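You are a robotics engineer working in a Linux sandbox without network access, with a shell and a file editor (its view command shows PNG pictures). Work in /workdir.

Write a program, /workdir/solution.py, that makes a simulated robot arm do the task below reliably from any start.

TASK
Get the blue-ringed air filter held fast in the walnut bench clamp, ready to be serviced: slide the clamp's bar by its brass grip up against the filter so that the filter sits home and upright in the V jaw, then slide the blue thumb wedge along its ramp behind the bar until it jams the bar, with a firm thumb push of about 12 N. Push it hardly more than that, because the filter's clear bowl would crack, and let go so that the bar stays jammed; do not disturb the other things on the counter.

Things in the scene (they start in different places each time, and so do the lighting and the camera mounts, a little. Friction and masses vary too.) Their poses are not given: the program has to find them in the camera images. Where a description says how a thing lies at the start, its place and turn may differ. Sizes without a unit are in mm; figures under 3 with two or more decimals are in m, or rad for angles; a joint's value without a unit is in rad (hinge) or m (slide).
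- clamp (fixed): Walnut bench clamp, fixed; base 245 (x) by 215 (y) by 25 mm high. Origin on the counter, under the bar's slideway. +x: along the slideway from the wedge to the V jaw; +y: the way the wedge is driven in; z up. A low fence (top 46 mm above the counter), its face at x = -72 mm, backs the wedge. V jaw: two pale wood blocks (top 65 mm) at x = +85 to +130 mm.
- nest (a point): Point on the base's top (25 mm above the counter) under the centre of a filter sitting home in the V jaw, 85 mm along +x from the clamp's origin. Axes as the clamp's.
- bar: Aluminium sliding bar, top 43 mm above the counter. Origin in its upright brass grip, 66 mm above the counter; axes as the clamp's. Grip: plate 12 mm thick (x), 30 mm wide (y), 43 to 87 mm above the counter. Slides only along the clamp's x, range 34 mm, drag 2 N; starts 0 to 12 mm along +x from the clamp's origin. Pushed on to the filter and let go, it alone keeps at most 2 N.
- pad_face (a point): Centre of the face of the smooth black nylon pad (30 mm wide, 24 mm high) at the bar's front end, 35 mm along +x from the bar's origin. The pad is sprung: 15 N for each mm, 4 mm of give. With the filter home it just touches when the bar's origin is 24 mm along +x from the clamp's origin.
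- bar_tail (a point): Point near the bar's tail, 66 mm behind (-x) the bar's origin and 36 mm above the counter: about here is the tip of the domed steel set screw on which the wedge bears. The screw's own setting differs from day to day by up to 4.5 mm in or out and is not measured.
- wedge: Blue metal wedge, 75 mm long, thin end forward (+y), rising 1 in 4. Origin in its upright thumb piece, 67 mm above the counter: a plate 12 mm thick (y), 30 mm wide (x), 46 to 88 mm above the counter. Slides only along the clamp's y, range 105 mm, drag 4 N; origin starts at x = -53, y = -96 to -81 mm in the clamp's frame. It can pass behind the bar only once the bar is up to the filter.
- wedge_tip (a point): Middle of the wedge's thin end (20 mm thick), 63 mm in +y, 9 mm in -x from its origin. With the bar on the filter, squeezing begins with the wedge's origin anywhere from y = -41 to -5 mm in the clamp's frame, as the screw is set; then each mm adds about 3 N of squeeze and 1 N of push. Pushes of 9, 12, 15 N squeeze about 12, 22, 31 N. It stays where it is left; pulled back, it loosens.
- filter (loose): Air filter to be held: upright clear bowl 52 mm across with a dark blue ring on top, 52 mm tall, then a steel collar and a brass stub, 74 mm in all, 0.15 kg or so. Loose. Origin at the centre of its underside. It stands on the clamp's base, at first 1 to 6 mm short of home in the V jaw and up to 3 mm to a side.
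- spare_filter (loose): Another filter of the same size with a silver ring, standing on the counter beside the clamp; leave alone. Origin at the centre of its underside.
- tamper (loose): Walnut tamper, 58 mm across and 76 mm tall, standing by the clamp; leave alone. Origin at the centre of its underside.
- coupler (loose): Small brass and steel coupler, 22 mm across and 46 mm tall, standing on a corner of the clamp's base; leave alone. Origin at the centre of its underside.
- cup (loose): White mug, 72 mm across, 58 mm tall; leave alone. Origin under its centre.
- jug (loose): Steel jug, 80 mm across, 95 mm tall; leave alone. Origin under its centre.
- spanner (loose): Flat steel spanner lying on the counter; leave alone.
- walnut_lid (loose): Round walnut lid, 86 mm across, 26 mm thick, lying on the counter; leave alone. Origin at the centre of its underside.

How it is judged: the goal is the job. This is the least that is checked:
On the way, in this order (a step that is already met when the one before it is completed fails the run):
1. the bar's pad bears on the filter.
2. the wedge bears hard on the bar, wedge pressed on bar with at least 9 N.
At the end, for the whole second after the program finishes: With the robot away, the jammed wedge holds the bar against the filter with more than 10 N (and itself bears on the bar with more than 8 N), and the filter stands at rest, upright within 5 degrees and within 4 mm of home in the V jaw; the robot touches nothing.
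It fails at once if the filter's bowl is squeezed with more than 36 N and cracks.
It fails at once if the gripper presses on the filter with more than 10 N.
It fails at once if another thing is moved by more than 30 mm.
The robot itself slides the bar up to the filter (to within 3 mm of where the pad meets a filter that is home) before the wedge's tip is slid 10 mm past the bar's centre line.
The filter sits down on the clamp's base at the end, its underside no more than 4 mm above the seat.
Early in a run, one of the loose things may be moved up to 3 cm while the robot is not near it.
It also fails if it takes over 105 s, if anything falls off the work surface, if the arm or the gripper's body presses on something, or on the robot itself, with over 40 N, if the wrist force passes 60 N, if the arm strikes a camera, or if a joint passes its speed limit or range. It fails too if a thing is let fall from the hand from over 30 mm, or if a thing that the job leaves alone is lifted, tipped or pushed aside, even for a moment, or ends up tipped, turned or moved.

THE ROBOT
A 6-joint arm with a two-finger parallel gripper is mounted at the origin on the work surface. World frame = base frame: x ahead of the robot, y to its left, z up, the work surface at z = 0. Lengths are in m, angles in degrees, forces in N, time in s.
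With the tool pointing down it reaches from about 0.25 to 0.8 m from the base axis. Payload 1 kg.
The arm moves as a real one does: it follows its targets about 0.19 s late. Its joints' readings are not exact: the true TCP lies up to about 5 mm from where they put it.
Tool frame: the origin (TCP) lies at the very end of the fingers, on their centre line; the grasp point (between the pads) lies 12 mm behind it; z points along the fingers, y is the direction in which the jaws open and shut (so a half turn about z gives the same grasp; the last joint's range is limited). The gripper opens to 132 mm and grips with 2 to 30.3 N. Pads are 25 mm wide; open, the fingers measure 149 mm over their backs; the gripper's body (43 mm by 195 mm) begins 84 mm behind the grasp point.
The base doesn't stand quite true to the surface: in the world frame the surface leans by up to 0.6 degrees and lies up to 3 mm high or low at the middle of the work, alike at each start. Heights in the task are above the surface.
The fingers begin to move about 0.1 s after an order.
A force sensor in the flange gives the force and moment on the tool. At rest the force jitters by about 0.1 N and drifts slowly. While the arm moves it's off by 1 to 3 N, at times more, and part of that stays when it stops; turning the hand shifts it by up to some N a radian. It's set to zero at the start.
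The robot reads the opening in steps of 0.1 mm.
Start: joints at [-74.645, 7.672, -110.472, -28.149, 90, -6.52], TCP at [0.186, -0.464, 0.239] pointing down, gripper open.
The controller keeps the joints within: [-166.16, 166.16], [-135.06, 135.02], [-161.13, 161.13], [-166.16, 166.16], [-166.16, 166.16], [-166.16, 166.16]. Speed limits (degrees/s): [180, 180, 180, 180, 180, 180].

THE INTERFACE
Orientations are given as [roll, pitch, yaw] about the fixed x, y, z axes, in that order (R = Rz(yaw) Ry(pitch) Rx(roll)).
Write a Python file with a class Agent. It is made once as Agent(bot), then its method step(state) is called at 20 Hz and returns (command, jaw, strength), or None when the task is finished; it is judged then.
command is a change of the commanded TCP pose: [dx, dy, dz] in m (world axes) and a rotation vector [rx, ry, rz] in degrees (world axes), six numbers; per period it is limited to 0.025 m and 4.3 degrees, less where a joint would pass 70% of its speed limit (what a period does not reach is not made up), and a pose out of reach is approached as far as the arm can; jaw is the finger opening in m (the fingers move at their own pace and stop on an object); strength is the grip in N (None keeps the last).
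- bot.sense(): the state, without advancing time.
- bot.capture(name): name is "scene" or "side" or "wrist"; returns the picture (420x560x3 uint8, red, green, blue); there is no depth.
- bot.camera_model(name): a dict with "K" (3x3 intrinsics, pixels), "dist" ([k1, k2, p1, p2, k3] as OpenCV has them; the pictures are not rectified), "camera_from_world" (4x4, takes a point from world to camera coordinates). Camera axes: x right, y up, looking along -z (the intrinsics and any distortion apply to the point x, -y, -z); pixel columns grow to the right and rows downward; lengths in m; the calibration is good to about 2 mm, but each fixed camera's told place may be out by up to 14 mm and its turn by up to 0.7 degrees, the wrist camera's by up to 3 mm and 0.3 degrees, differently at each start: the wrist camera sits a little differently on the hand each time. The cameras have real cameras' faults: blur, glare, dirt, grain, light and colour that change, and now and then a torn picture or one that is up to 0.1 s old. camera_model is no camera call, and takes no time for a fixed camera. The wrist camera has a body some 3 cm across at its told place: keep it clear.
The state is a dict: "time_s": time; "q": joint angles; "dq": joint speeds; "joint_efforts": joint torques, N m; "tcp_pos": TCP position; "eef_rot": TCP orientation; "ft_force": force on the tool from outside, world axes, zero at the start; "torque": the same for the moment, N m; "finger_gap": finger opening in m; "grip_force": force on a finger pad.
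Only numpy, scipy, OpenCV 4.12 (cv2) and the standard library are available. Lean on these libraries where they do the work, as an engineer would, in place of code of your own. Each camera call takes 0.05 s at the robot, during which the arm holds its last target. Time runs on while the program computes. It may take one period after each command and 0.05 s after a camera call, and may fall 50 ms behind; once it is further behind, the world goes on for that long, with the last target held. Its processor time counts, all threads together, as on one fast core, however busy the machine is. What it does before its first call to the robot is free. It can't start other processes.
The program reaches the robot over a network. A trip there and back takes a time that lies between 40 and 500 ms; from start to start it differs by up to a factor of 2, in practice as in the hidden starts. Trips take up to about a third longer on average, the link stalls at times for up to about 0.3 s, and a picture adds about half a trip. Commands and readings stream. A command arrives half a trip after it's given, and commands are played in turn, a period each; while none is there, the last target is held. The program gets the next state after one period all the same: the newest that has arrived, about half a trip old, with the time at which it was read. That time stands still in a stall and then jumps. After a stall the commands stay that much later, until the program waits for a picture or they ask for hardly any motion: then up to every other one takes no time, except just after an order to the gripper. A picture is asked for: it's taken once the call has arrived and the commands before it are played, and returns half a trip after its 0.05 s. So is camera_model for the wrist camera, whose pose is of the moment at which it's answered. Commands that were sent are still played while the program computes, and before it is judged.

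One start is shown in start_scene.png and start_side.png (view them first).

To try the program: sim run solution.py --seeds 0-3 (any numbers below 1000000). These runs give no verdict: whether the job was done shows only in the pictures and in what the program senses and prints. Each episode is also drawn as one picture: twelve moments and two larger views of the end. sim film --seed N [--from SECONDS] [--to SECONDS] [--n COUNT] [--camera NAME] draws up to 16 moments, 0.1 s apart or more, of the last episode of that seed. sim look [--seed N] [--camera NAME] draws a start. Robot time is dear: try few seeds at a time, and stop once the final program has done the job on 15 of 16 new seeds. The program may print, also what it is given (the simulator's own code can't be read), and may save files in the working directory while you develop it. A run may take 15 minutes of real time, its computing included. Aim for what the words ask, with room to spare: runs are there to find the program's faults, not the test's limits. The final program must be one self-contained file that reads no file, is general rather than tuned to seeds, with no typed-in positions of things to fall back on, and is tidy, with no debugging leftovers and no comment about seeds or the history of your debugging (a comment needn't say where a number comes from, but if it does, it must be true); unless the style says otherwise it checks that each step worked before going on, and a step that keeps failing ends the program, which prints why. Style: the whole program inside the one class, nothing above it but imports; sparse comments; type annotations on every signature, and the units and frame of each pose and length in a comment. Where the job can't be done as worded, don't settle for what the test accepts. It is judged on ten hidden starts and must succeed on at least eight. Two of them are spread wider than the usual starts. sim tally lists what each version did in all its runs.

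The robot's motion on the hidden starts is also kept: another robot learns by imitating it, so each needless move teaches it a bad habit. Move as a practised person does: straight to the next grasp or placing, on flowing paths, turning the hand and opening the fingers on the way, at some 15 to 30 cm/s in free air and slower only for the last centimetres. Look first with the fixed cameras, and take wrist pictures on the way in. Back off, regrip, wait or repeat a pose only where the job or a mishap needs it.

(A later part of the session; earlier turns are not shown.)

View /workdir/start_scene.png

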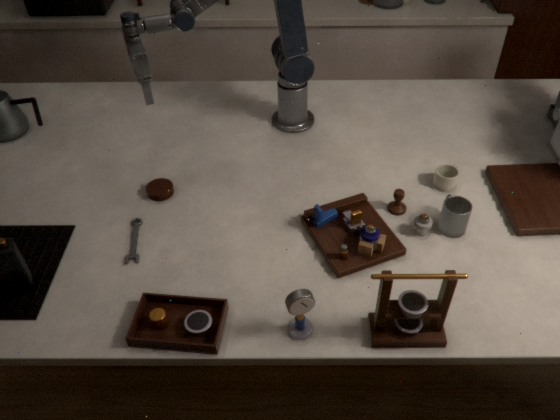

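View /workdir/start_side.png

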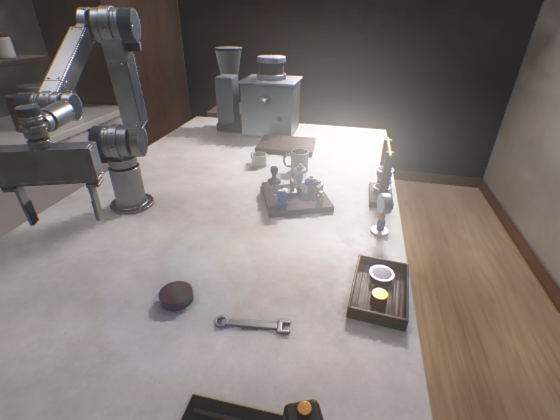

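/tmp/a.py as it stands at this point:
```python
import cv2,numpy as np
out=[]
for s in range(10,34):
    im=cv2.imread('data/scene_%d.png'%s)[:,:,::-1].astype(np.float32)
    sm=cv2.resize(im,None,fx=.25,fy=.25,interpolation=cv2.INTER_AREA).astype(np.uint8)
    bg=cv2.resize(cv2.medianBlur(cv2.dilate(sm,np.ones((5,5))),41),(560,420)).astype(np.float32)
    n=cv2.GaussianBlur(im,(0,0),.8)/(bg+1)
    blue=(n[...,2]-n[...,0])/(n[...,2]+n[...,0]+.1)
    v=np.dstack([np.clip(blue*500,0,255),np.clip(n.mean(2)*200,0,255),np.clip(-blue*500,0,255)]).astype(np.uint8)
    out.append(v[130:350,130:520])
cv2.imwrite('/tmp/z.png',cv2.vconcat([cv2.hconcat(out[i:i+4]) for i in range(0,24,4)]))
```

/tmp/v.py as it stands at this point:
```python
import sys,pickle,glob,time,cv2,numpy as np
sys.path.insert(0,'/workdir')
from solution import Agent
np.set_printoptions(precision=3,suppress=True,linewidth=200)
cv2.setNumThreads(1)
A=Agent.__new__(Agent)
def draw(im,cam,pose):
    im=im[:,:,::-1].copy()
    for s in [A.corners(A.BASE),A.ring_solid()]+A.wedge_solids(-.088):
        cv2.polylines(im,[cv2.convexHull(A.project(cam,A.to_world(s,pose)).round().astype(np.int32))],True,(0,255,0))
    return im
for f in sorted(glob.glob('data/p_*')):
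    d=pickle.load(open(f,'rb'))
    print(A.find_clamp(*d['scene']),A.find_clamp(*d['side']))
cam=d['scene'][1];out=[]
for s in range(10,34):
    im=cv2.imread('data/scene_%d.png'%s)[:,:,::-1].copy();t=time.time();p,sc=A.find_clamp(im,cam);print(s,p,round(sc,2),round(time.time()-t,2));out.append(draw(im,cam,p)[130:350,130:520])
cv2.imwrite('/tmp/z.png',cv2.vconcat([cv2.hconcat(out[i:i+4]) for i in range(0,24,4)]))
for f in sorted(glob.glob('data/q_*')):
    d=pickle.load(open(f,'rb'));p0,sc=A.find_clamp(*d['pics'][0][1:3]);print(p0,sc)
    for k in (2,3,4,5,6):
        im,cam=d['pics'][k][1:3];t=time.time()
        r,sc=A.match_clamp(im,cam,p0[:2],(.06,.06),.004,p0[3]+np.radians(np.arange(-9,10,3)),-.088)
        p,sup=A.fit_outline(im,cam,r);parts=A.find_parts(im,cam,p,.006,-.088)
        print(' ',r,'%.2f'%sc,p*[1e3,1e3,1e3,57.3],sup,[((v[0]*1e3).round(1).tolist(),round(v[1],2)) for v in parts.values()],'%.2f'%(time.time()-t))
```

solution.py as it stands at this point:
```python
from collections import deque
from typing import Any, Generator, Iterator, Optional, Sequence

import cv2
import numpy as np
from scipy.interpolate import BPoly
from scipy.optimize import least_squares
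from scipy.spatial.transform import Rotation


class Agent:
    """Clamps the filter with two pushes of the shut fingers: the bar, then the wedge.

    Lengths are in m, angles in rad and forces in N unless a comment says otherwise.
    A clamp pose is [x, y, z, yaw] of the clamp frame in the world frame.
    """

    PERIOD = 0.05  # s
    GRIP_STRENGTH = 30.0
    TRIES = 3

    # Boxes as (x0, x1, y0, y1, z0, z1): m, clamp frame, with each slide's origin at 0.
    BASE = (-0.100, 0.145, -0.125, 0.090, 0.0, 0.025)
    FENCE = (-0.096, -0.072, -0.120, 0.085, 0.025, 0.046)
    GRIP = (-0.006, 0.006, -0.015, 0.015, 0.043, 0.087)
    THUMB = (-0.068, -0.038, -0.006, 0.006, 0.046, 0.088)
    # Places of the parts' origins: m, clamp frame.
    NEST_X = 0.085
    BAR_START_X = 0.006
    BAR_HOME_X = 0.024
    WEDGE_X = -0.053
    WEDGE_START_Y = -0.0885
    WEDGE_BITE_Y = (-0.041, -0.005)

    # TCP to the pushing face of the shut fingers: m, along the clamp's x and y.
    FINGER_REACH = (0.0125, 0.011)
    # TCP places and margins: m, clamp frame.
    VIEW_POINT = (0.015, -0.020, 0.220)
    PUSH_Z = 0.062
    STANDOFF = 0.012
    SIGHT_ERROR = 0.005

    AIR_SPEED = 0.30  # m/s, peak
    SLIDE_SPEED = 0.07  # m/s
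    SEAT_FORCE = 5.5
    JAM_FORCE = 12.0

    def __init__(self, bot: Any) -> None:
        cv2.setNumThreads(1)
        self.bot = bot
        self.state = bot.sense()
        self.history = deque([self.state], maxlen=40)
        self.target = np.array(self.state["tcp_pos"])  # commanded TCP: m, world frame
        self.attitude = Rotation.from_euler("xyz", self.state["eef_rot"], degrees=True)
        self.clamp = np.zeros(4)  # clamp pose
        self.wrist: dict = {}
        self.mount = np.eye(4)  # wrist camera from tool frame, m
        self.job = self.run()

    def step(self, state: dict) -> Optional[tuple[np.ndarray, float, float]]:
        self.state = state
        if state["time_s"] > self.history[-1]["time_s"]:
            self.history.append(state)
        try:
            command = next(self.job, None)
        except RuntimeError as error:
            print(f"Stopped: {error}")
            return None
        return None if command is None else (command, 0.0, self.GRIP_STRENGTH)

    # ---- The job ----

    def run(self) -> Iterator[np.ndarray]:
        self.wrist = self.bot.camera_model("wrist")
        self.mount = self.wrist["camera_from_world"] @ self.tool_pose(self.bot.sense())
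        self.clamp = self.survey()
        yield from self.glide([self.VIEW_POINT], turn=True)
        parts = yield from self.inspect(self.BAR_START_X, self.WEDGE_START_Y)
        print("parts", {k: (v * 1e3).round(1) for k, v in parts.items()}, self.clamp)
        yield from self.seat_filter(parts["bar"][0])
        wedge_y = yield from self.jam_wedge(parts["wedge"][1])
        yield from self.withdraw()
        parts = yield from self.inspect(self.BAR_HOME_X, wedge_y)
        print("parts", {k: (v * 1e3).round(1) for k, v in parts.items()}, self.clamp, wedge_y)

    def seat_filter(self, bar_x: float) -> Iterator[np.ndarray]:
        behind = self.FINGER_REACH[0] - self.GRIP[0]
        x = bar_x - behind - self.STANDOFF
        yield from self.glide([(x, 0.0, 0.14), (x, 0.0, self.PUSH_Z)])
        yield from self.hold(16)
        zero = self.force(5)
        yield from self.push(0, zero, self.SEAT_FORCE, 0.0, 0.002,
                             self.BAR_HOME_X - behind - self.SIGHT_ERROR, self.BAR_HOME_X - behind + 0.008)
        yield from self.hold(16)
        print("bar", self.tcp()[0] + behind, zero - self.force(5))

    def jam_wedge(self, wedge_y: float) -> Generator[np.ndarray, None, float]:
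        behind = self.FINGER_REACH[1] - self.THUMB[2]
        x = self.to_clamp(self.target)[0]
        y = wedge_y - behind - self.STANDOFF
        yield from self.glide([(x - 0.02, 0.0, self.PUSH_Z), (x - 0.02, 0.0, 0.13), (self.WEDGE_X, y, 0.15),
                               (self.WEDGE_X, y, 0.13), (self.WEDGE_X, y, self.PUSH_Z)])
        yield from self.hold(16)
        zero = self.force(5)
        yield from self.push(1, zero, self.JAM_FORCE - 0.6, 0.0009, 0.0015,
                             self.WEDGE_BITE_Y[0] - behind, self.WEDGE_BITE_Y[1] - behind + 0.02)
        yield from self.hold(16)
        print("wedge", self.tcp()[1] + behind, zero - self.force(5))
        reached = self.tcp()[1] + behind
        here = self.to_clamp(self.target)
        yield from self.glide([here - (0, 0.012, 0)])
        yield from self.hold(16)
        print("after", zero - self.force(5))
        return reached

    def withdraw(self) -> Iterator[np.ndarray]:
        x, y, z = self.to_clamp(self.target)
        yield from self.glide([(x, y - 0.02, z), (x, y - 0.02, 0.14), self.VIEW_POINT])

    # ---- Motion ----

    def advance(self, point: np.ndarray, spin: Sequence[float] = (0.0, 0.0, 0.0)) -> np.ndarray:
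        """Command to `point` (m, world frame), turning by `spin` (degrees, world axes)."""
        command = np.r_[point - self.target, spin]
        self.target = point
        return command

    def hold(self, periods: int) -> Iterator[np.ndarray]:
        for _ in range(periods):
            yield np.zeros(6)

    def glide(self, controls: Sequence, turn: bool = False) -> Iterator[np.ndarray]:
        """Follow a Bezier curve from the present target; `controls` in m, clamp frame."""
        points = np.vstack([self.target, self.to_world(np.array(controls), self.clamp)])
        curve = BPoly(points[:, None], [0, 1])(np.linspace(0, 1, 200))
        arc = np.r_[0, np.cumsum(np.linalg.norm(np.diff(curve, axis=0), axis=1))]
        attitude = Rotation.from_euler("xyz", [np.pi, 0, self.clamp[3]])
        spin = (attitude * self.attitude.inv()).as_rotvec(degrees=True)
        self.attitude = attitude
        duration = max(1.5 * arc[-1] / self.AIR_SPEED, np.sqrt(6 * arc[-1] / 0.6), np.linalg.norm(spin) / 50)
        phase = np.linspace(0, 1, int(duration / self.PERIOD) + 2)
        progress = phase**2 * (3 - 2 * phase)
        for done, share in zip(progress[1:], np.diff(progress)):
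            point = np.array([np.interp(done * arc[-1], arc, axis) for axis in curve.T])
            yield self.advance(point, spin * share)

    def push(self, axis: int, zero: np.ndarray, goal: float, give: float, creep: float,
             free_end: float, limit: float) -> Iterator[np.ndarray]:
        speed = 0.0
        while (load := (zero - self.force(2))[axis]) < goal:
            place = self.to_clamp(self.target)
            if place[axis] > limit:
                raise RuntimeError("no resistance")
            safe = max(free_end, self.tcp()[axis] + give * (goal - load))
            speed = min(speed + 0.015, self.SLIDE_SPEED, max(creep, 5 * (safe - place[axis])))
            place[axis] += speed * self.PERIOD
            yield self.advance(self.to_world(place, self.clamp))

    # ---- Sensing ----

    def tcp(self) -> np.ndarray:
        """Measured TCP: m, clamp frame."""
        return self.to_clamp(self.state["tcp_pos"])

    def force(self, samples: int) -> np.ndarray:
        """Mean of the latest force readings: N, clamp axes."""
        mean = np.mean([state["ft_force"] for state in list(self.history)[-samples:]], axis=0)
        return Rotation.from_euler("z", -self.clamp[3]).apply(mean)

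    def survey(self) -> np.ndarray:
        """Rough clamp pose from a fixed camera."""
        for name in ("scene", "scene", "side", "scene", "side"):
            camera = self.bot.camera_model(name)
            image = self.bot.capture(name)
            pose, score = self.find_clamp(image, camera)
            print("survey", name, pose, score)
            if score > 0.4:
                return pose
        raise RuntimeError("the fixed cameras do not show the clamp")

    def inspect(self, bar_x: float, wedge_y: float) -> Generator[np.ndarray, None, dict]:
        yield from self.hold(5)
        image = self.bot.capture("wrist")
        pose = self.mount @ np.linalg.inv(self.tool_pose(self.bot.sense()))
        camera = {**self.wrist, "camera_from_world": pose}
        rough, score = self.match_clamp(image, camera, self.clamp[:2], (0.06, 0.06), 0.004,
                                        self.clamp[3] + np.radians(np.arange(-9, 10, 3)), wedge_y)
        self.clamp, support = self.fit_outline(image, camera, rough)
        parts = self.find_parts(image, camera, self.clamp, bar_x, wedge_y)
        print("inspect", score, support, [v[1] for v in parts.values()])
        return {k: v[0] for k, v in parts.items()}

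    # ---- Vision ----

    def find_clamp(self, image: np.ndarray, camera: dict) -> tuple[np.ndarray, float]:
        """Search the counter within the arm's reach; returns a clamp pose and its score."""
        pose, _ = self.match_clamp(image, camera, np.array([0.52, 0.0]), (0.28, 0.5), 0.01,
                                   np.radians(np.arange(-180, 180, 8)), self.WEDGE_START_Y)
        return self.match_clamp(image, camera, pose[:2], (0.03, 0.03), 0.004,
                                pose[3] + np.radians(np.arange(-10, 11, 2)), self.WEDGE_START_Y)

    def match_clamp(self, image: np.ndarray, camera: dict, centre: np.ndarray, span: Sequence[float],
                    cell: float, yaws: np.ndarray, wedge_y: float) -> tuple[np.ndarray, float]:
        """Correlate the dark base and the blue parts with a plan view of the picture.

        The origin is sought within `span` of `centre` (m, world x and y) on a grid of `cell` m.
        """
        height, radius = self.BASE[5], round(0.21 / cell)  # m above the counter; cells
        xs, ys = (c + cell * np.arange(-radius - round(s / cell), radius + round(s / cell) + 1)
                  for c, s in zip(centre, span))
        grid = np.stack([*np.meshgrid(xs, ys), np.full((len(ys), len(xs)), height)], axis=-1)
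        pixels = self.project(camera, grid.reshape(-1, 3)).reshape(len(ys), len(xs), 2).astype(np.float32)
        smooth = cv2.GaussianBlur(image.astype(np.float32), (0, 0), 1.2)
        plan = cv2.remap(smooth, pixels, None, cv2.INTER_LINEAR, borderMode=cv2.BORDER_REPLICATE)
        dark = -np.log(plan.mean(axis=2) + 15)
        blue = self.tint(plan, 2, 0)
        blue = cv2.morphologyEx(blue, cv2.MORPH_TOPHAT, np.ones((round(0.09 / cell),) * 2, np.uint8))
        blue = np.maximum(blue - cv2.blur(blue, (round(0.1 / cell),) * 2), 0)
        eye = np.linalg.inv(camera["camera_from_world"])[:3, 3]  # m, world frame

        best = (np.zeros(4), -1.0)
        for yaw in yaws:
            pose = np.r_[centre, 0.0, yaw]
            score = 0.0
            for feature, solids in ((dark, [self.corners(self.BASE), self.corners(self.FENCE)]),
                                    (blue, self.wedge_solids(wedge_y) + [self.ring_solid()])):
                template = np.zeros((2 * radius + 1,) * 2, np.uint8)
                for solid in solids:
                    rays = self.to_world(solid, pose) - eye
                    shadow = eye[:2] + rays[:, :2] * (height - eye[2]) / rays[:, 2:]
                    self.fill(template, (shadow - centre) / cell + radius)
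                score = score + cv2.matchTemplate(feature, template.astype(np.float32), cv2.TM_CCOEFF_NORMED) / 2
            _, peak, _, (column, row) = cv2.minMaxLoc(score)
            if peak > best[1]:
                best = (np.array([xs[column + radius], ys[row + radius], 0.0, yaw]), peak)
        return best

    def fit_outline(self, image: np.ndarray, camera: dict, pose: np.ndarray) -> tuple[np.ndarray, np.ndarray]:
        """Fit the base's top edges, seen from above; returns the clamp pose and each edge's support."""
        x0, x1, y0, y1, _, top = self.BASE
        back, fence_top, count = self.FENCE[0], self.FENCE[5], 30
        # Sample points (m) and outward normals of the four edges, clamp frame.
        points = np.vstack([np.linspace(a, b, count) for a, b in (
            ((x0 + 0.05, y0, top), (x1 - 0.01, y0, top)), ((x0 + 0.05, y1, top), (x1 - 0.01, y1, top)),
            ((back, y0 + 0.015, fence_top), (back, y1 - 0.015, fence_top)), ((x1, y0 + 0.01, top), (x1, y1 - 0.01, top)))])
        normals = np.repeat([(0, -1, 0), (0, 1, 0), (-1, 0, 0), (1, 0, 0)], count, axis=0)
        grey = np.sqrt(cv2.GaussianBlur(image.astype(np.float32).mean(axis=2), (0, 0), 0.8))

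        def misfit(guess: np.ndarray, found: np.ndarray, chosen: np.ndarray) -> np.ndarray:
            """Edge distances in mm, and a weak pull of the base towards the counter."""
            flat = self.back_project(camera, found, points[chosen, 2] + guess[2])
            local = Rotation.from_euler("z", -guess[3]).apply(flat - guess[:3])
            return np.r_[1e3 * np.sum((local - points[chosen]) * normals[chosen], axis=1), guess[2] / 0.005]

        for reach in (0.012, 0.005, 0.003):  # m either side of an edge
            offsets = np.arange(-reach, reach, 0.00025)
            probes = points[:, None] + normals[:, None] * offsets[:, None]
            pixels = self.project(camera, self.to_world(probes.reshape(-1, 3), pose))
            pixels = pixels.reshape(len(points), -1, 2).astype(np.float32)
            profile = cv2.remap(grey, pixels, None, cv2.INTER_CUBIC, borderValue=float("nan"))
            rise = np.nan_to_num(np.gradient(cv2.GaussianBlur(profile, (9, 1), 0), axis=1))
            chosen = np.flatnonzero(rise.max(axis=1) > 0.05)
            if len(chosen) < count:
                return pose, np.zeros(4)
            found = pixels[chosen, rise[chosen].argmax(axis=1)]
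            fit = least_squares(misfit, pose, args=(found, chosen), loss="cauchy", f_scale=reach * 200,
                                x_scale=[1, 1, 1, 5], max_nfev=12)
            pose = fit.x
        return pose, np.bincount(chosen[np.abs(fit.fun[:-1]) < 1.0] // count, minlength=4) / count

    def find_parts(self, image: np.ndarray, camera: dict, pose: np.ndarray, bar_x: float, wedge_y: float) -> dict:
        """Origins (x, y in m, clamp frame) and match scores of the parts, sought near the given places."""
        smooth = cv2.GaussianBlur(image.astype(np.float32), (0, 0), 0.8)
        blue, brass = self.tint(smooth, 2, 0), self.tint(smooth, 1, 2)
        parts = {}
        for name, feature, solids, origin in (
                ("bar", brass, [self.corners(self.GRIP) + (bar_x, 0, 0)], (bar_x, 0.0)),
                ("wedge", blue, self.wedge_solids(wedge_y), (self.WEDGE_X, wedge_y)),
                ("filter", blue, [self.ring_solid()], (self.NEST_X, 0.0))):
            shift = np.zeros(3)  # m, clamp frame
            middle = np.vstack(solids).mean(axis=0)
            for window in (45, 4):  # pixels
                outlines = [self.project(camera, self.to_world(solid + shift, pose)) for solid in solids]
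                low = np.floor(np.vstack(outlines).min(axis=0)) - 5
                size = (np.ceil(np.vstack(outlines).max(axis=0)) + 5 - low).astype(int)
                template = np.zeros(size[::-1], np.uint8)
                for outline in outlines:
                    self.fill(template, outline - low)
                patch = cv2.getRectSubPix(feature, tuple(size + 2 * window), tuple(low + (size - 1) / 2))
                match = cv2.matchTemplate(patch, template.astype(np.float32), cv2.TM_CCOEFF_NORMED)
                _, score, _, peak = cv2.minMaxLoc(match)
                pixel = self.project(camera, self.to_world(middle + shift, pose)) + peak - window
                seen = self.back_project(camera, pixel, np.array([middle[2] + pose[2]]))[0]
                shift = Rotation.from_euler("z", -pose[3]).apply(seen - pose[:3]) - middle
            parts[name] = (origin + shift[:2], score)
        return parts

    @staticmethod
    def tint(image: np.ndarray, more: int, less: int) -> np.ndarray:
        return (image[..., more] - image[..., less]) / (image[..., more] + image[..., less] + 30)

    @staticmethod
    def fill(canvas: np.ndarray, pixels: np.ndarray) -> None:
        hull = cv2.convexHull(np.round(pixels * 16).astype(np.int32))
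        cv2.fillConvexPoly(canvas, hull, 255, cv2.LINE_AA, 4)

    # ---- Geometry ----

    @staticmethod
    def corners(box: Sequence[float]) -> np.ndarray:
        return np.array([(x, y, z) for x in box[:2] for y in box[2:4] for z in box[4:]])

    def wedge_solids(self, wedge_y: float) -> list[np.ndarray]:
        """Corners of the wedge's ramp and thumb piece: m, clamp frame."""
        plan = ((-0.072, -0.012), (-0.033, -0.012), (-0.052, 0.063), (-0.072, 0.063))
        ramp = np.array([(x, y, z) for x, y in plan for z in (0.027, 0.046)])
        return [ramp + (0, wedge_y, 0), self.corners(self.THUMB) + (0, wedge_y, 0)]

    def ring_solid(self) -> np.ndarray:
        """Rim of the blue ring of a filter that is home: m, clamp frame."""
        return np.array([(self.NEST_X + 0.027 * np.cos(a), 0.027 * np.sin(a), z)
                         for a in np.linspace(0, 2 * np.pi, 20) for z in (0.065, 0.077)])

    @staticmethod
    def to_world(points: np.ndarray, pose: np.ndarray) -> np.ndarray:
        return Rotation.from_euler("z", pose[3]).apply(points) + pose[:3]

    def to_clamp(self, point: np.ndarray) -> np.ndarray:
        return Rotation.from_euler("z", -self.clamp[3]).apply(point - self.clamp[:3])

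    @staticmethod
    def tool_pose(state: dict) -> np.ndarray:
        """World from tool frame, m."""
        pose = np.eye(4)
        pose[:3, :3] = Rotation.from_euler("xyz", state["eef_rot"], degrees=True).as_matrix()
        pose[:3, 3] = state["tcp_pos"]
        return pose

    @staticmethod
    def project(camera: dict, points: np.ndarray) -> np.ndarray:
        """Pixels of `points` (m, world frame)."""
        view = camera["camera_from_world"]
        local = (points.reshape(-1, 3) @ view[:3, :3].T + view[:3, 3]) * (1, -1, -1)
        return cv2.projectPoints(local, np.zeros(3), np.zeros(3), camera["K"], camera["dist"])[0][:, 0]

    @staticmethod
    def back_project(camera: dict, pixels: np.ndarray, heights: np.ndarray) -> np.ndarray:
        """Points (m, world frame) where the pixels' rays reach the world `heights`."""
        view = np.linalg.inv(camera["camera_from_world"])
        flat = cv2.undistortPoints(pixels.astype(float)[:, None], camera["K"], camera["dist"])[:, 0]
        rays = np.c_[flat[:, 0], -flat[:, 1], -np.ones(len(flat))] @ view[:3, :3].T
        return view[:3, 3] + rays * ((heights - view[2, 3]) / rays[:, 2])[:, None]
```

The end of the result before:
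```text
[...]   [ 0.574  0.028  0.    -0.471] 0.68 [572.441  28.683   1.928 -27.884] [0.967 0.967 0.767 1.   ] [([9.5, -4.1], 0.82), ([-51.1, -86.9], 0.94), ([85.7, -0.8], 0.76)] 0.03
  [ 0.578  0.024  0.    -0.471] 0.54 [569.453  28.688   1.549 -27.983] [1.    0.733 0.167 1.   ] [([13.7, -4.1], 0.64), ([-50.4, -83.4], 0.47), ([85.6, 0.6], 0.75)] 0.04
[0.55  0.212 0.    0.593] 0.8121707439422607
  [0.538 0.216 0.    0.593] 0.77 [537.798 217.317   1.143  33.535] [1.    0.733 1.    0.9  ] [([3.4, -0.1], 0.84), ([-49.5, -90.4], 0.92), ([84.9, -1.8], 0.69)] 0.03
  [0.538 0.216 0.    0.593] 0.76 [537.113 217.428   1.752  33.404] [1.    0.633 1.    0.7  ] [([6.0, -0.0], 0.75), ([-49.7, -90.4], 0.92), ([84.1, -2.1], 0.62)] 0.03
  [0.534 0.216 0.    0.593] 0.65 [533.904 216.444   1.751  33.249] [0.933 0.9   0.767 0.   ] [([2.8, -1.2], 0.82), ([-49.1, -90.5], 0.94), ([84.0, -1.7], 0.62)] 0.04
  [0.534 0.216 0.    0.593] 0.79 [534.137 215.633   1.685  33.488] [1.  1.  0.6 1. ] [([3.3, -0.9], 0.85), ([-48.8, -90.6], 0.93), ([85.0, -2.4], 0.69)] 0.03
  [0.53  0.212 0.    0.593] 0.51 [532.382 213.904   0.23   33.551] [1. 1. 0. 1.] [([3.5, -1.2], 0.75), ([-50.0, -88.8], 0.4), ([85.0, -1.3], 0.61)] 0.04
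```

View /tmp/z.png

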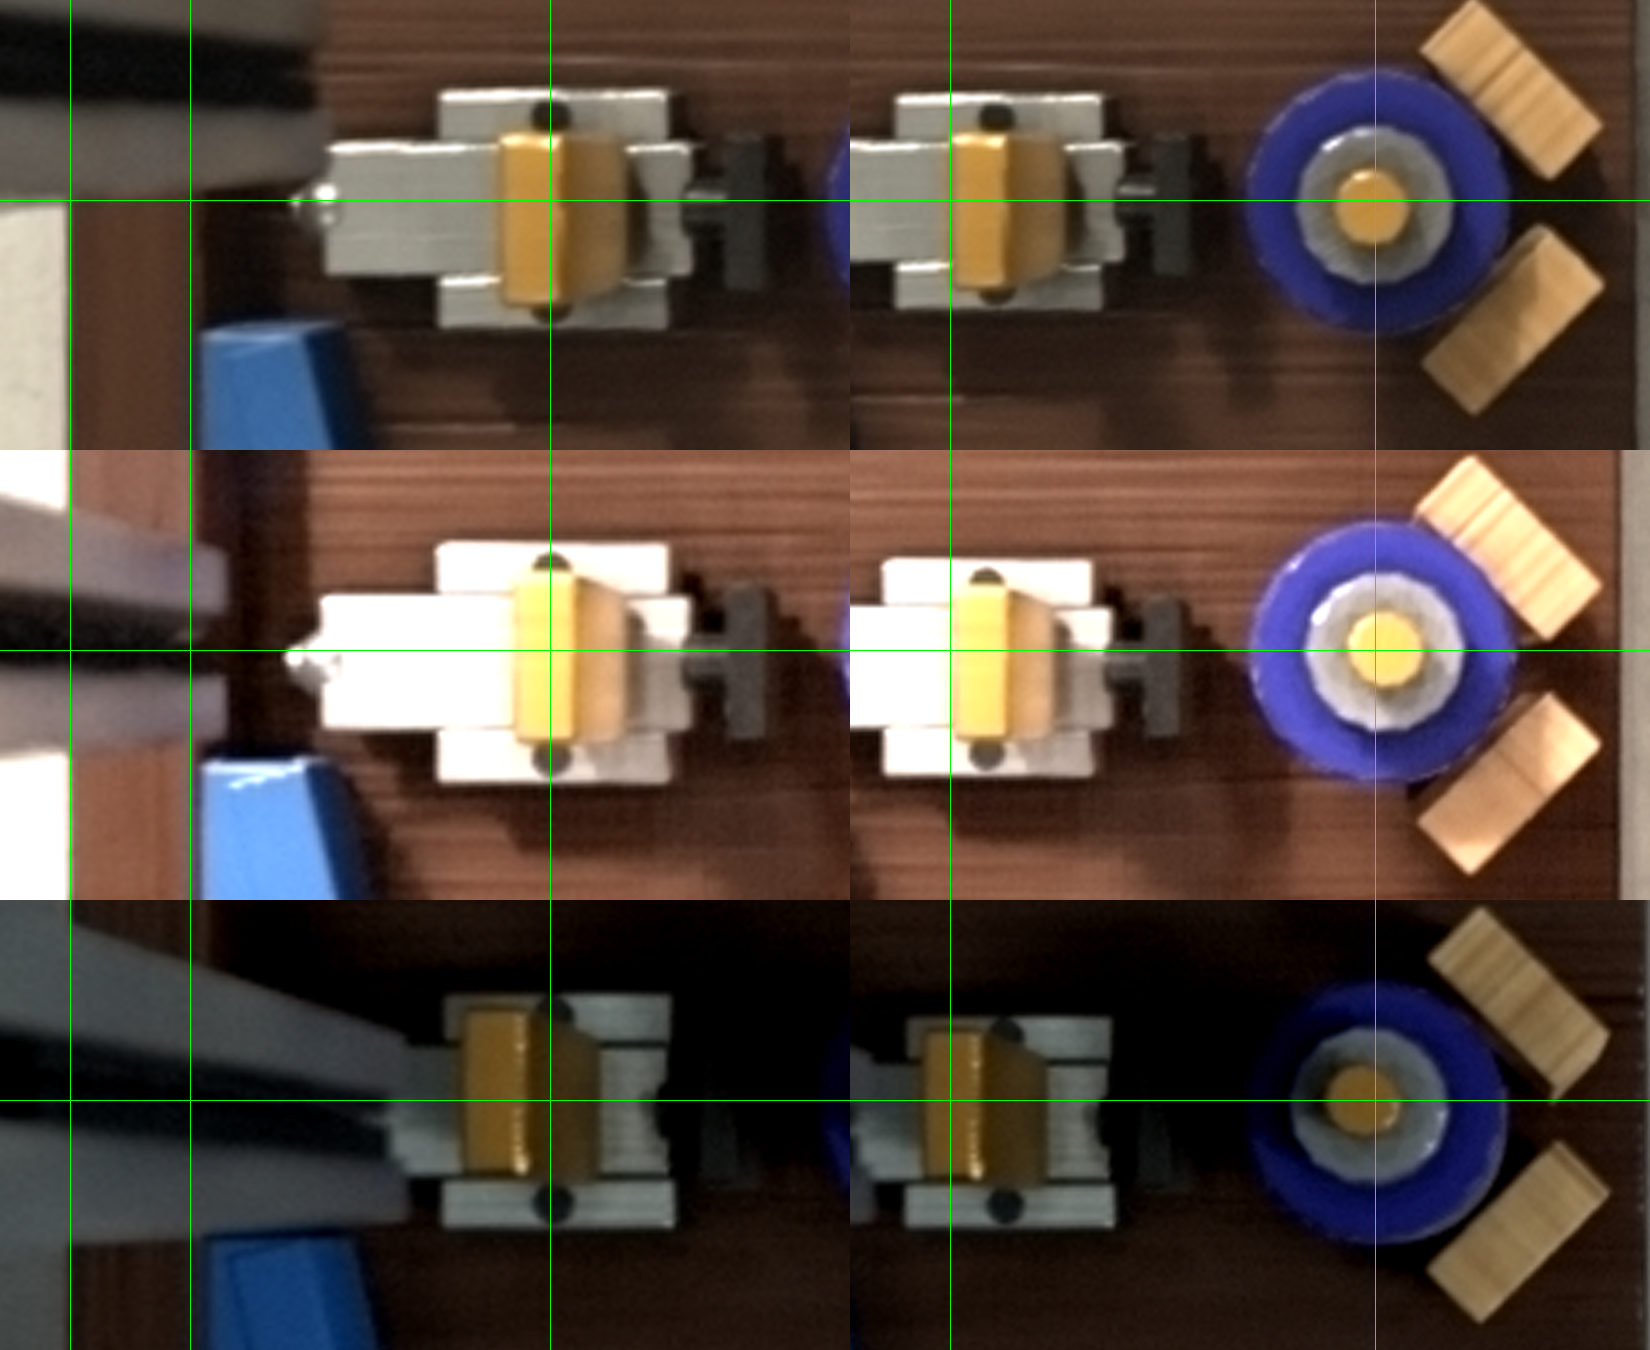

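```bash
cd /workdir; sed -i 's/BASE = (-0.100, 0.145, -0.125, 0.090/BASE = (-0.1025, 0.1425, -0.1225, 0.0925/; s/FENCE = (-0.096, -0.072, -0.120, 0.085/FENCE = (-0.098, -0.072, -0.118, 0.088/' solution.py
cat > devtail.py <<'E'


import pickle, time
_Base = Agent
class _Spy:
    def __init__(s, bot): s.b = bot; s.pics = []
    def sense(s): return s.b.sense()
    def camera_model(s, n): return s.b.camera_model(n)
    def capture(s, n):
        im = s.b.capture(n); s.pics.append((n, im, s.b.sense(), None if n == 'wrist' else s.b.camera_model(n))); return im
class Agent(_Base):
    def __init__(s, bot):
        super().__init__(_Spy(bot)); s.log = []
    def step(s, st):
        r = super().step(st)
        s.log.append((st, s.target.copy(), s.clamp.copy()))
        if r is None:
            name = '/workdir/data/r_%d.pkl' % (time.time() * 1e3 % 1e9)
            pickle.dump(dict(log=s.log, pics=s.bot.pics, mount=s.mount, wrist=s.wrist), open(name, 'wb')); print(name)
        return r
E
cat > /tmp/plot.py <<'E'
import pickle,sys,numpy as np,cv2
from scipy.spatial.transform import Rotation as R
out=[]
for f in sys.argv[1:]:
    L=pickle.load(open(f,'rb'))['log'];c=L[len(L)//2][2];Ri=R.from_euler('z',-c[3])
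    t=np.array([l[0]['time_s'] for l in L]);p=Ri.apply(np.array([l[0]['tcp_pos'] for l in L])-c[:3])*1e3;q=Ri.apply(np.array([l[1] for l in L])-c[:3])*1e3
    F=Ri.apply(np.array([l[0]['ft_force'] for l in L]));i0=np.argmax(p[:,2]<150);F=F[i0]-F
    im=np.full((520,1800,3),255,np.uint8);X=((t-t[i0]+2)/(t[-1]-t[i0]+2)*1790)
    for v in range(-2,15,2): cv2.line(im,(0,470-v*30),(1800,470-v*30),(220,220,220));cv2.putText(im,str(v),(0,470-v*30),0,.5,0)
    for s in range(int(t[i0]),int(t[-1])+1): x=int(np.interp(s,t,X));cv2.line(im,(x,0),(x,520),(230,230,230));cv2.putText(im,str(s),(x,515),0,.5,0)
    for k,col in enumerate([(0,0,255),(0,160,0),(255,0,0)]):
        cv2.polylines(im,[np.c_[X,470-F[:,k]*30].astype(np.int32)],False,col,2)
        cv2.polylines(im,[np.c_[X,220-p[:,k]*1.5].astype(np.int32)],False,col,1)
    out.append(im)
cv2.imwrite('/tmp/z.png',cv2.vconcat(out))
E
cat solution.py devtail.py > dev.py; sim run dev.py --seeds 0-1; python3 /tmp/plot.py $(ls data/r_* | tail -2)
```

View /tmp/z.png

```text
seed 0: ran (29.13 s, 0.17 s of it while the program computed)
  peaks (forces smoothed over 0.04 s; joint_speed as a share of its limit): {'wrist_N': 13.07, 'joint_speed': 0.22}
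  printed:
    survey scene [ 0.546       0.036       0.         -0.52359878] 0.8274167776107788
    inspect 0.6117740869522095 [1.         1.         0.76666667 0.7       ] [0.7829959392547607, 0.9353724122047424, 0.7572526335716248]
    parts {'bar': array([ 6.8, -1.7]), 'wedge': array([-52.8, -84. ]), 'filter': array([83.6,  1.6])} [ 0.57314814  0.02623572  0.00208117 -0.48388376]
    bar 0.026698020481698632 [10.27603613  4.47496312 -5.19620147]
    wedge 0.0021729949328156088 [ 0.26838155 12.13751855 -4.75796675]
    after [ 0.06641474 -0.18335473  0.28067747]
    inspect 0.6698787808418274 [1.         1.         0.73333333 1.        ] [0.6981456875801086, 0.7815375328063965, 0.7415372729301453]
    parts {'bar': array([27.4, -0.9]), 'wedge': array([-52. ,   1.2]), 'filter': array([85., -0.])} [ 0.57318362  0.02541683  0.00205174 -0.48540757] 0.0021729949328156088
    /workdir/data/r_213333762.pkl
seed 1: ran (28.68 s, 0.18 s of it while the program computed)
  peaks (forces smoothed over 0.04 s; joint_speed as a share of its limit): {'wrist_N': 15.88, 'joint_speed': 0.24}
  printed:
    survey scene [0.55       0.214      0.         0.59341195] 0.817252516746521
    inspect 0.7818455696105957 [1.  1.  0.7 1. ] [0.8591778874397278, 0.8982835412025452, 0.6993299722671509]
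    parts {'bar': array([0.6, 1.9]), 'wedge': array([-50.9, -89.4]), 'filter': array([82.7,  0.1])} [0.53731606 0.21470805 0.00099755 0.58483074]
    bar 0.027853609297777693 [10.45551567  0.43008491 -5.15256663]
    wedge -0.015449377816734049 [-5.55360289 11.47334862  8.47810241]
    after [-0.32438149 -0.1340631   0.37629289]
    inspect 0.7519562244415283 [1.  1.  0.7 1. ] [0.8075951933860779, 0.7141324877738953, 0.6710721850395203]
    parts {'bar': array([25.7,  1.6]), 'wedge': array([-51. , -17.4]), 'filter': array([86.5,  0.7])} [0.53714805 0.2152667  0.00166557 0.58409095] -0.015449377816734049
    /workdir/data/r_213332888.pkl
seed 0 drawn, picture: /workdir/pics/film_11_0.png
seed 1 drawn, picture: /workdir/pics/film_11_1.png
2 run
```

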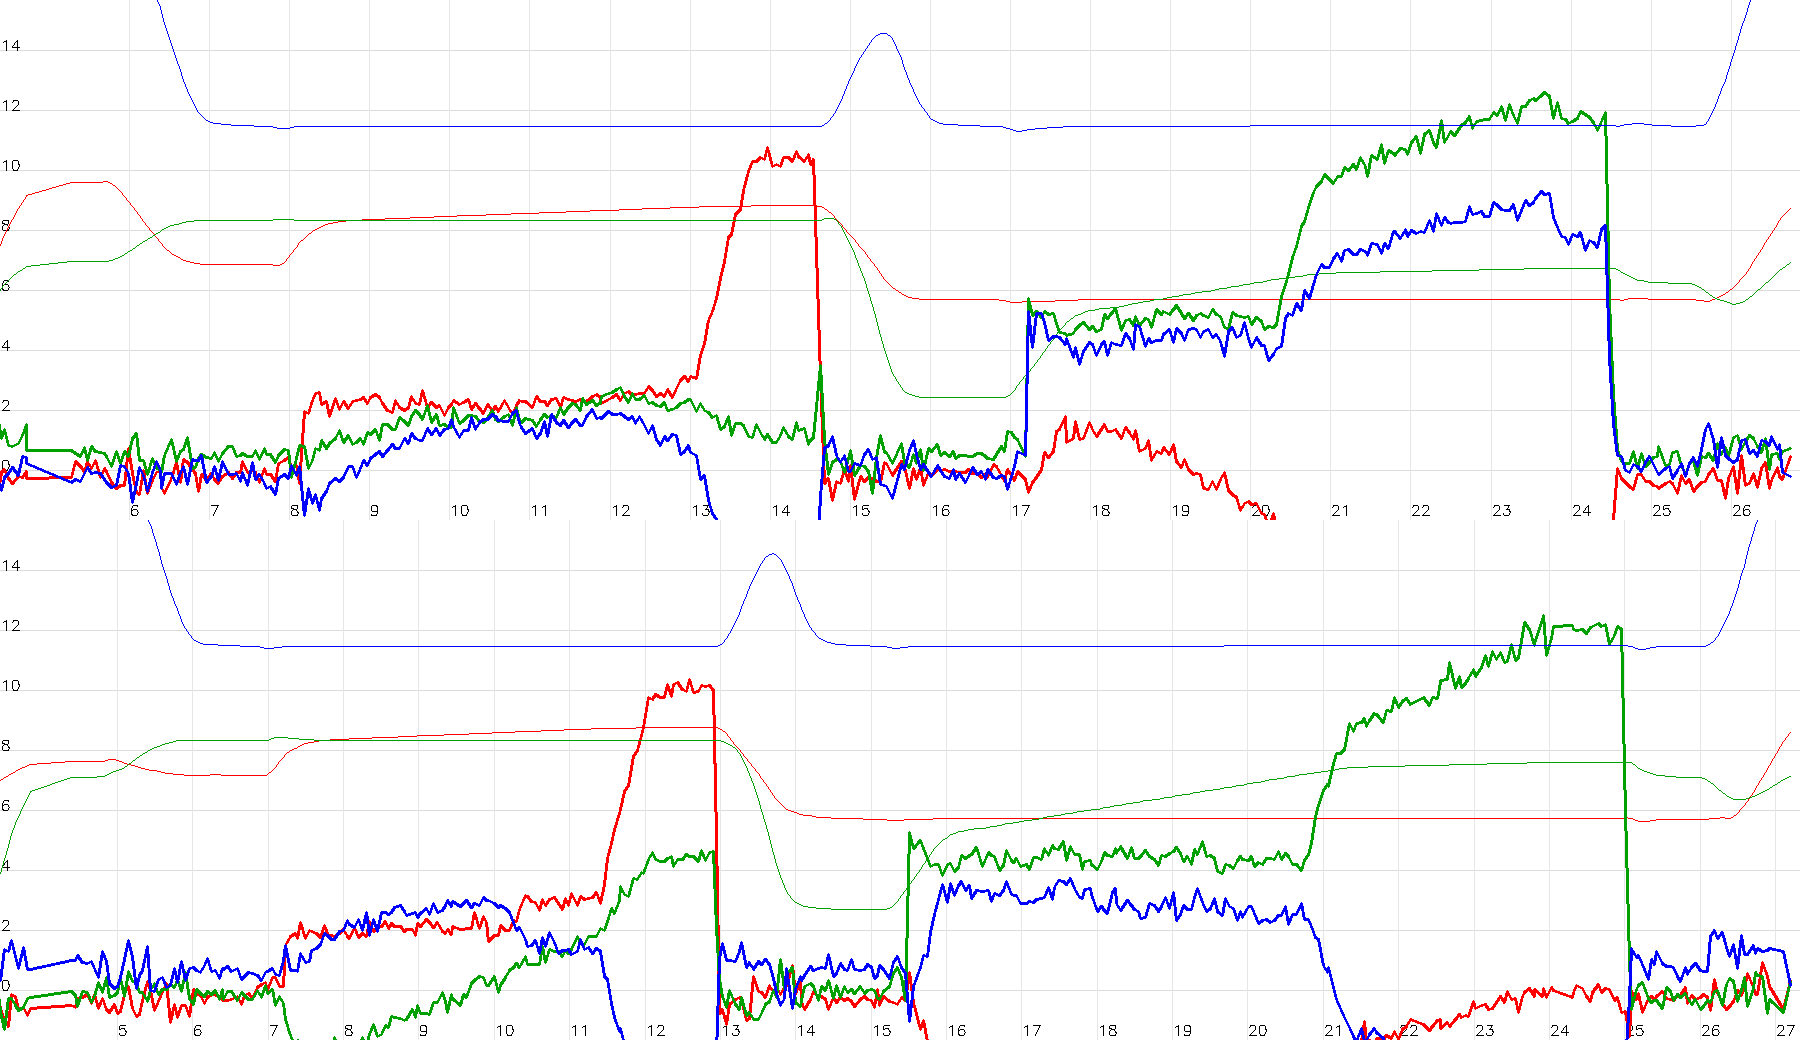

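```bash
cd /workdir; cat > /tmp/head.py <<'E'
from collections import deque
from typing import Any, Generator, Iterator, Optional, Sequence

import cv2
import numpy as np
from scipy.interpolate import BPoly, CubicHermiteSpline
from scipy.optimize import least_squares
from scipy.spatial.transform import Rotation


class Agent:
    """Clamps the filter with two pushes of the shut fingers: the bar, then the wedge.

    Lengths are in m, angles in rad and forces in N unless a comment says otherwise.
    A clamp pose is [x, y, z, yaw] of the clamp frame in the world frame. The hand keeps one
    attitude for both pushes, since turning it shifts the force sensor's zero.
    """

    PERIOD = 0.05  # s
    TRIES = 3

    # Boxes as (x0, x1, y0, y1, z0, z1): m, clamp frame, each slide at 0 along its travel.
    BASE = (-0.1025, 0.1425, -0.1225, 0.0925, 0.0, 0.025)
    FENCE = (-0.098, -0.072, -0.118, 0.088, 0.025, 0.046)
    GRIP = (-0.006, 0.006, -0.015, 0.015, 0.043, 0.087)
    THUMB = (-0.068, -0.038, -0.006, 0.006, 0.046, 0.088)
    # Places of the parts' origins: m, clamp frame.
    NEST = (0.085, 0.0)
    BAR_START_X = 0.006
    BAR_HOME_X = 0.024
    WEDGE_X = -0.053
    WEDGE_START_Y = -0.0885
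    WEDGE_BITE_Y = (-0.041, -0.005)

    # TCP places: m, clamp frame.
    VIEW_POINT = (0.015, -0.020, 0.220)
    PARK_POINT = (-0.010, -0.050, 0.220)
    PUSH_Z = 0.062
    # Lengths along a push, m: from the TCP to the origin of the part it touches, and margins.
    BAR_REACH = 0.017
    WEDGE_REACH = 0.0165
    STANDOFF = 0.012
    SIGHT_ERROR = 0.005

    AIR_SPEED = 0.30  # m/s at the peak
    AIR_ACCELERATION = 0.6  # m/s^2
    TURN_SPEED = 50.0  # degrees/s on average
    ENTRY_SPEED = 0.04  # m/s
    SLIDE_SPEED = 0.08  # m/s
    CREEP_SPEED = 0.002  # m/s

    GRIP_STRENGTH = 30.0
    SEAT_FORCE = 6.5
    JAM_FORCE = 12.0
    HARD_GIVE = 0.00018  # m/N, arm and pad against a part that has stopped
    WEDGE_GIVE = 0.001  # m/N, wedge riding up behind the bar
    SIDE_GIVE = 0.00012  # m/s per N across a push

    def __init__(self, bot: Any) -> None:
        cv2.setNumThreads(1)
        self.bot = bot
        self.history = deque([bot.sense()], maxlen=10)
        start = self.history[-1]
        self.target = np.array(start["tcp_pos"])  # commanded TCP: m, world frame
        self.attitude = Rotation.from_euler("xyz", start["eef_rot"], degrees=True)
        self.jaw = start["finger_gap"]  # m
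        self.wrist = bot.camera_model("wrist")
        self.mount = self.wrist["camera_from_world"] @ self.tool_pose(bot.sense())  # camera from tool frame, m
        self.clamp = np.zeros(4)  # clamp pose
        self.job = self.run()

    def step(self, state: dict) -> Optional[tuple[np.ndarray, float, float]]:
        if state["time_s"] > self.history[-1]["time_s"]:
            self.history.append(state)
        command = next(self.job, None)
        return None if command is None else (command, self.jaw, self.GRIP_STRENGTH)

    # ---- The job ----

    def run(self) -> Iterator[np.ndarray]:
        try:
            yield from self.clamp_filter()
        except RuntimeError as error:
            print(f"Stopped: {error}")
            x, y, z = self.to_clamp(self.target)
            if z < self.THUMB[5]:
                yield from self.glide([(x - 0.01, y - 0.01, z), (x - 0.01, y - 0.01, self.PARK_POINT[2])])

    def clamp_filter(self) -> Iterator[np.ndarray]:
        self.clamp = self.survey()
        parts = yield from self.inspect([self.VIEW_POINT], self.BAR_START_X, self.WEDGE_START_Y)
        self.jaw = 0.0
        yield from self.seat_filter(parts["bar"][0], parts["filter"])
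        lead_in = self.back_off(0)
        for _ in range(self.TRIES):
            wedge_y = yield from self.jam_wedge(lead_in, parts["wedge"][1])
            parts = yield from self.inspect(self.back_off(1) + [self.PARK_POINT], self.BAR_HOME_X, wedge_y)
            miss = np.linalg.norm(parts["filter"] - self.NEST)
            if miss > self.SIGHT_ERROR:
                raise RuntimeError(f"the filter is {miss * 1e3:.1f} mm from home")
            if parts["wedge"][1] > wedge_y - 1.5 * self.SIGHT_ERROR:
                print(f"Done: wedge stays at y = {parts['wedge'][1] * 1e3:.1f} mm, filter {miss * 1e3:.1f} mm from home")
                return
            lead_in = []
        raise RuntimeError("the wedge does not stay where it is pushed")

    def seat_filter(self, bar_x: float, filter_place: np.ndarray) -> Iterator[np.ndarray]:
        """Slide the bar from `bar_x` until the filter at `filter_place` is home (m, clamp frame)."""
        if abs(filter_place[1]) > 0.018:
            raise RuntimeError("the filter stands too far to one side for the bar's pad")
        start = np.array([bar_x - self.BAR_REACH - self.STANDOFF, 0.0, self.PUSH_Z])  # m, clamp frame
        yield from self.glide(self.run_up(start, 0), self.ENTRY_SPEED)
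        zero = self.force(10)
        home = self.BAR_HOME_X - self.BAR_REACH
        clear = home - max(self.SIGHT_ERROR, np.linalg.norm(filter_place - self.NEST))
        for attempt in range(self.TRIES):
            yield from self.push(0, zero, self.SEAT_FORCE + 3 * attempt, 18.0, self.HARD_GIVE, clear, home + 0.012)
            short = home - self.tcp()[0]
            if short < self.SIGHT_ERROR:
                print(f"Bar on the filter at x = {(self.BAR_HOME_X - short) * 1e3:.1f} mm")
                return
            clear = -np.inf
        raise RuntimeError(f"the bar stops {short * 1e3:.1f} mm short of home")

    def jam_wedge(self, lead_in: list, wedge_y: float) -> Generator[np.ndarray, None, float]:
        """Push the wedge from `wedge_y` until it jams; returns its new y (m, clamp frame)."""
        start = np.array([self.WEDGE_X, wedge_y - self.WEDGE_REACH - self.STANDOFF, self.PUSH_Z])  # m, clamp frame
        yield from self.glide(lead_in + self.run_up(start, 1), self.ENTRY_SPEED)
        zero = self.force(10)
        first, last = np.subtract(self.WEDGE_BITE_Y, self.WEDGE_REACH)
        # A wedge that may already bite meets the finger like a wall.
        give = self.WEDGE_GIVE if wedge_y < self.WEDGE_BITE_Y[0] - 0.015 else self.HARD_GIVE
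        yield from self.push(1, zero, self.JAM_FORCE - 0.7, self.JAM_FORCE + 1.0, give, first, last + 0.022)
        yield from self.hold(5)
        wedge_y, load = self.tcp()[1] + self.WEDGE_REACH, (zero - self.force(3))[1]
        if wedge_y < self.WEDGE_BITE_Y[0] - self.SIGHT_ERROR:
            raise RuntimeError("the wedge is blocked before it is behind the bar")
        print(f"Wedge pushed with {load:.1f} N to y = {wedge_y * 1e3:.1f} mm")
        return wedge_y

    # ---- Motion ----

    def run_up(self, start: np.ndarray, axis: int) -> list:
        """Control points that swoop down to `start`, heading along a clamp axis (m, clamp frame)."""
        back, up = -np.eye(3)[axis], np.eye(3)[2]
        return [start + a * back + b * up for a, b in ((0.0, 0.09), (0.015, 0.06), (0.018, 0.0), (0.01, 0.0), (0.0, 0.0))]

    def back_off(self, axis: int) -> list:
        """Control points that leave a part pushed along a clamp axis, then rise (m, clamp frame)."""
        behind = self.to_clamp(self.target) - 0.02 * np.eye(3)[axis]
        return [behind, behind + (0.0, 0.0, 0.06)]

    def glide(self, controls: list, end_speed: float = 0.0) -> Iterator[np.ndarray]:
        """Follow a Bezier curve (`controls` in m, clamp frame), squaring the hand with the clamp."""
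        points = np.vstack([self.target, self.to_world(np.array(controls), self.clamp)])
        curve = BPoly(points[:, None], [0, 1])(np.linspace(0, 1, 200))
        arc = np.r_[0, np.cumsum(np.linalg.norm(np.diff(curve, axis=0), axis=1))]
        attitude = Rotation.from_euler("xyz", [np.pi, 0, self.clamp[3]])
        spin = (attitude * self.attitude.inv()).as_rotvec(degrees=True)
        self.attitude = attitude
        duration = max(1.5 * arc[-1] / self.AIR_SPEED, np.sqrt(6 * arc[-1] / self.AIR_ACCELERATION),
                       np.linalg.norm(spin) / self.TURN_SPEED)
        times = self.PERIOD * np.arange(int(duration / self.PERIOD) + 2)
        travel = CubicHermiteSpline(times[[0, -1]], [0, arc[-1]], [0, end_speed])(times)
        turned = CubicHermiteSpline(times[[0, -1]], [0, 1], [0, 0])(times)
        for distance, share in zip(travel[1:], np.diff(turned)):
            yield self.advance(np.array([np.interp(distance, arc, axis) for axis in curve.T]), spin * share)

    def push(self, axis: int, zero: np.ndarray, goal: float, ceiling: float, give: float,
             clear: float, limit: float) -> Iterator[np.ndarray]:
        """Push along a clamp axis until the force reaches `goal`.

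        Readings arrive late, so beyond `clear` the target leads the measured TCP only as far as
        would raise the force to `ceiling` at `give` m/N. `clear` and `limit`: TCP, m, clamp frame.
        """
        speed = self.ENTRY_SPEED
        while (load := zero - self.force(3))[axis] < goal:
            place = self.to_clamp(self.target)
            if place[axis] > limit:
                raise RuntimeError(f"the {('bar', 'wedge')[axis]} meets no resistance")
            room = max(clear, self.tcp()[axis] + give * (ceiling - load[axis])) - place[axis]
            speed = min(speed + 0.01, self.SLIDE_SPEED, max(self.CREEP_SPEED, 8 * room))
            velocity = -self.SIDE_GIVE * load
            velocity[axis] = speed
            yield self.advance(self.to_world(place + velocity * self.PERIOD, self.clamp))

    def hold(self, periods: int) -> Iterator[np.ndarray]:
        for _ in range(periods):
            yield np.zeros(6)

    def advance(self, point: np.ndarray, spin: Sequence[float] = (0.0, 0.0, 0.0)) -> np.ndarray:
        """Command to `point` (m, world frame), turning by `spin` (degrees, world axes)."""
        command = np.r_[point - self.target, spin]
        self.target = point
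        return command

    # ---- Sensing ----

    def tcp(self) -> np.ndarray:
        """Measured TCP: m, clamp frame."""
        return self.to_clamp(self.history[-1]["tcp_pos"])

    def force(self, samples: int) -> np.ndarray:
        """Mean of the latest force readings: N, clamp axes."""
        mean = np.mean([state["ft_force"] for state in list(self.history)[-samples:]], axis=0)
        return Rotation.from_euler("z", -self.clamp[3]).apply(mean)

    def survey(self) -> np.ndarray:
        """Rough clamp pose from a fixed camera."""
        for name in ("scene", "scene", "side") * self.TRIES:
            pose, score = self.find_clamp(self.bot.capture(name), self.bot.camera_model(name))
            if score > 0.62:
                return pose
        raise RuntimeError("the fixed cameras do not show the clamp")

    def inspect(self, path: list, bar_x: float, wedge_y: float) -> Generator[np.ndarray, None, dict]:
        """Follow `path`, refine the clamp pose with the wrist camera and return the parts' origins.

        The parts are sought near `bar_x` and `wedge_y`. All in m, clamp frame.
        """
        for attempt in range(2 * self.TRIES):
            if attempt % 2 == 0:
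                yield from self.glide(path if attempt == 0 else [np.add(self.VIEW_POINT, (0, -0.01 * attempt, 0))])
                yield from self.hold(5)
            image = self.bot.capture("wrist")
            camera = {**self.wrist, "camera_from_world": self.mount @ np.linalg.inv(self.tool_pose(self.bot.sense()))}
            rough, score = self.match_clamp(image, camera, self.clamp[:2], (0.06, 0.06), 0.004,
                                            self.clamp[3] + np.radians(np.arange(-9, 10, 3)), wedge_y)
            if score < 0.4:
                continue
            pose, support = self.fit_outline(image, camera, rough)
            if np.sum(support > 0.4) < 3 or abs(pose[2]) > 0.01:
                self.clamp = rough
                continue
            self.clamp = pose
            parts, scores = self.find_parts(image, camera, pose, bar_x, wedge_y)
            off_track = max(abs(parts["bar"][1]), abs(parts["wedge"][0] - self.WEDGE_X))
            if min(scores) > 0.45 and off_track < self.SIGHT_ERROR:
                return parts
        raise RuntimeError("the wrist camera does not show the clamp's parts")

E
python3 - <<'E'
s=open('solution.py').read()
tail=s[s.index('    # ---- Vision ----'):]
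tail=tail.replace('''    def find_parts(self, image: np.ndarray, camera: dict, pose: np.ndarray, bar_x: float, wedge_y: float) -> dict:
''','''    def find_parts(self, image: np.ndarray, camera: dict, pose: np.ndarray,
                   bar_x: float, wedge_y: float) -> tuple[dict, list]:
''').replace("        parts = {}\n","        parts, scores = {}, []\n").replace('''            parts[name] = (origin + shift[:2], score)
        return parts''','''            parts[name] = origin + shift[:2]
            scores.append(score)
        return parts, scores''').replace("(self.NEST_X, 0.0))","self.NEST)").replace("self.NEST_X","self.NEST[0]")
open('solution.py','w').write(open('/tmp/head.py').read()+tail)
d=open('devtail.py').read()
d=d.replace("    def step(s, st):","""    def fit_outline(s, *a):
        r = super().fit_outline(*a); print('  fit', (r[0]*[1e3,1e3,1e3,57.3]).round(1), r[1].round(2)); return r
    def find_parts(s, *a):
        r = super().find_parts(*a); print('  parts', [(v*1e3).round(1).tolist() for v in r[0].values()], np.round(r[1],2)); return r
    def match_clamp(s, *a):
        r = super().match_clamp(*a); print('  match', (r[0]*[1e3,1e3,1e3,57.3]).round(1), round(r[1],2)); return r
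    def step(s, st):""")
open('devtail.py','w').write(d)
E
cat > /tmp/c.py <<'E'
import sys;sys.path.insert(0,'/workdir')
import numpy as np
from solution import *
A=Agent.__new__(Agent);A.clamp=np.zeros(4);A.attitude=Rotation.from_euler('x',np.pi)
def box_d(P,b):
    lo=np.array(b[::2]);hi=np.array(b[1::2]);f=np.array([.0125,.012,0])
    d=np.maximum(np.maximum(lo-(P+f),(P-f)-hi),0);d[:,2]=np.maximum(P[:,2]-hi[2],0);return np.linalg.norm(d,axis=1)
def path(c,v):
    P=[A.target.copy()]
    for _ in A.glide(c,v):P.append(A.target.copy())
    return np.array(P)
np.set_printoptions(precision=1,suppress=True)
A.target=np.array([.008,0,.062]);wy=-.088
P=path(A.back_off(0)+A.run_up(np.array([-.053,wy-.0285,.062]),1),.04)
b=np.array(A.THUMB)+[0,0,wy,wy,0,0]
print(np.c_[P,box_d(P,b),box_d(P,np.array(A.GRIP)+[.024,.024,0,0,0,0])]*1e3)
A.target=np.array([.045,-.02,.22]);P=path(A.run_up(np.array([-.029,0,.062]),0),.04);print(np.c_[P,box_d(P,A.GRIP)][::2]*1e3)
E
python3 /tmp/c.py
```

```text
[[   8.     0.    62.    77.6    0. ]
 [   7.4   -0.    62.    77.3    0. ]
 [   5.5   -0.    62.4   76.5    0. ]
 [   2.9   -0.2   63.9   75.3    2.6]
 [   0.    -1.    66.7   73.6    5.5]
 [  -2.8   -2.5   70.6   71.2    8.3]
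 [  -5.6   -5.    75.2   68.    11.1]
 [  -8.4   -8.4   80.3   63.9   13.9]
 [ -11.2  -12.9   85.7   58.9   16.7]
 [ -14.1  -18.2   91.    53.1   20. ]
 [ -17.1  -24.5   96.2   47.    24.4]
 [ -20.2  -31.5  101.1   41.    29.6]
 [ -23.4  -39.3  105.5   35.4   36.4]
 [ -26.6  -47.7  109.3   30.8   44.2]
 [ -29.8  -56.6  112.4   27.8   52.6]
 [ -33.1  -65.9  114.6   26.9   61.3]
 [ -36.3  -75.4  115.7   27.7   70.1]
 [ -39.5  -84.9  115.5   27.5   78.7]
 [ -42.5  -94.2  113.9   25.9   86.8]
 [ -45.2 -102.9  110.7   22.7   94.3]
 [ -47.5 -110.6  106.    18.6  100.8]
 [ -49.4 -116.9  100.    16.3  106.2]
 [ -50.8 -121.6   93.2   16.5  110.3]
 [ -51.8 -124.7   86.    18.7  113.3]
 [ -52.4 -126.2   79.    20.2  114.9]
 [ -52.8 -126.4   72.6   20.4  115.2]
 [ -52.9 -125.2   67.1   19.2  114.3]
 [ -53.  -122.5   63.4   16.5  112. ]
 [ -53.  -119.1   62.1   13.1  109.1]
 [ -53.  -116.5   62.    10.5  106.9]]
[[ 45.  -20.  220.  135.6]
 [ 43.1 -19.5 218.3 133.6]
 [ 37.9 -18.1 213.4 127.9]
 [ 30.  -16.  205.9 119.4]
 [ 19.9 -13.4 195.9 108.9]
 [  8.5 -10.6 183.9  96.9]
 [ -3.4  -7.8 169.9  82.9]
 [-15.   -5.2 154.2  67.2]
 [-25.1  -3.1 137.2  50.6]
 [-32.9  -1.6 119.5  35.6]
 [-38.1  -0.7 102.   24.7]
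 [-40.4  -0.2  85.8  21.9]
 [-39.8  -0.   72.1  21.3]
 [-35.1  -0.   63.2  16.6]
 [-29.    0.   62.   10.5]]
```

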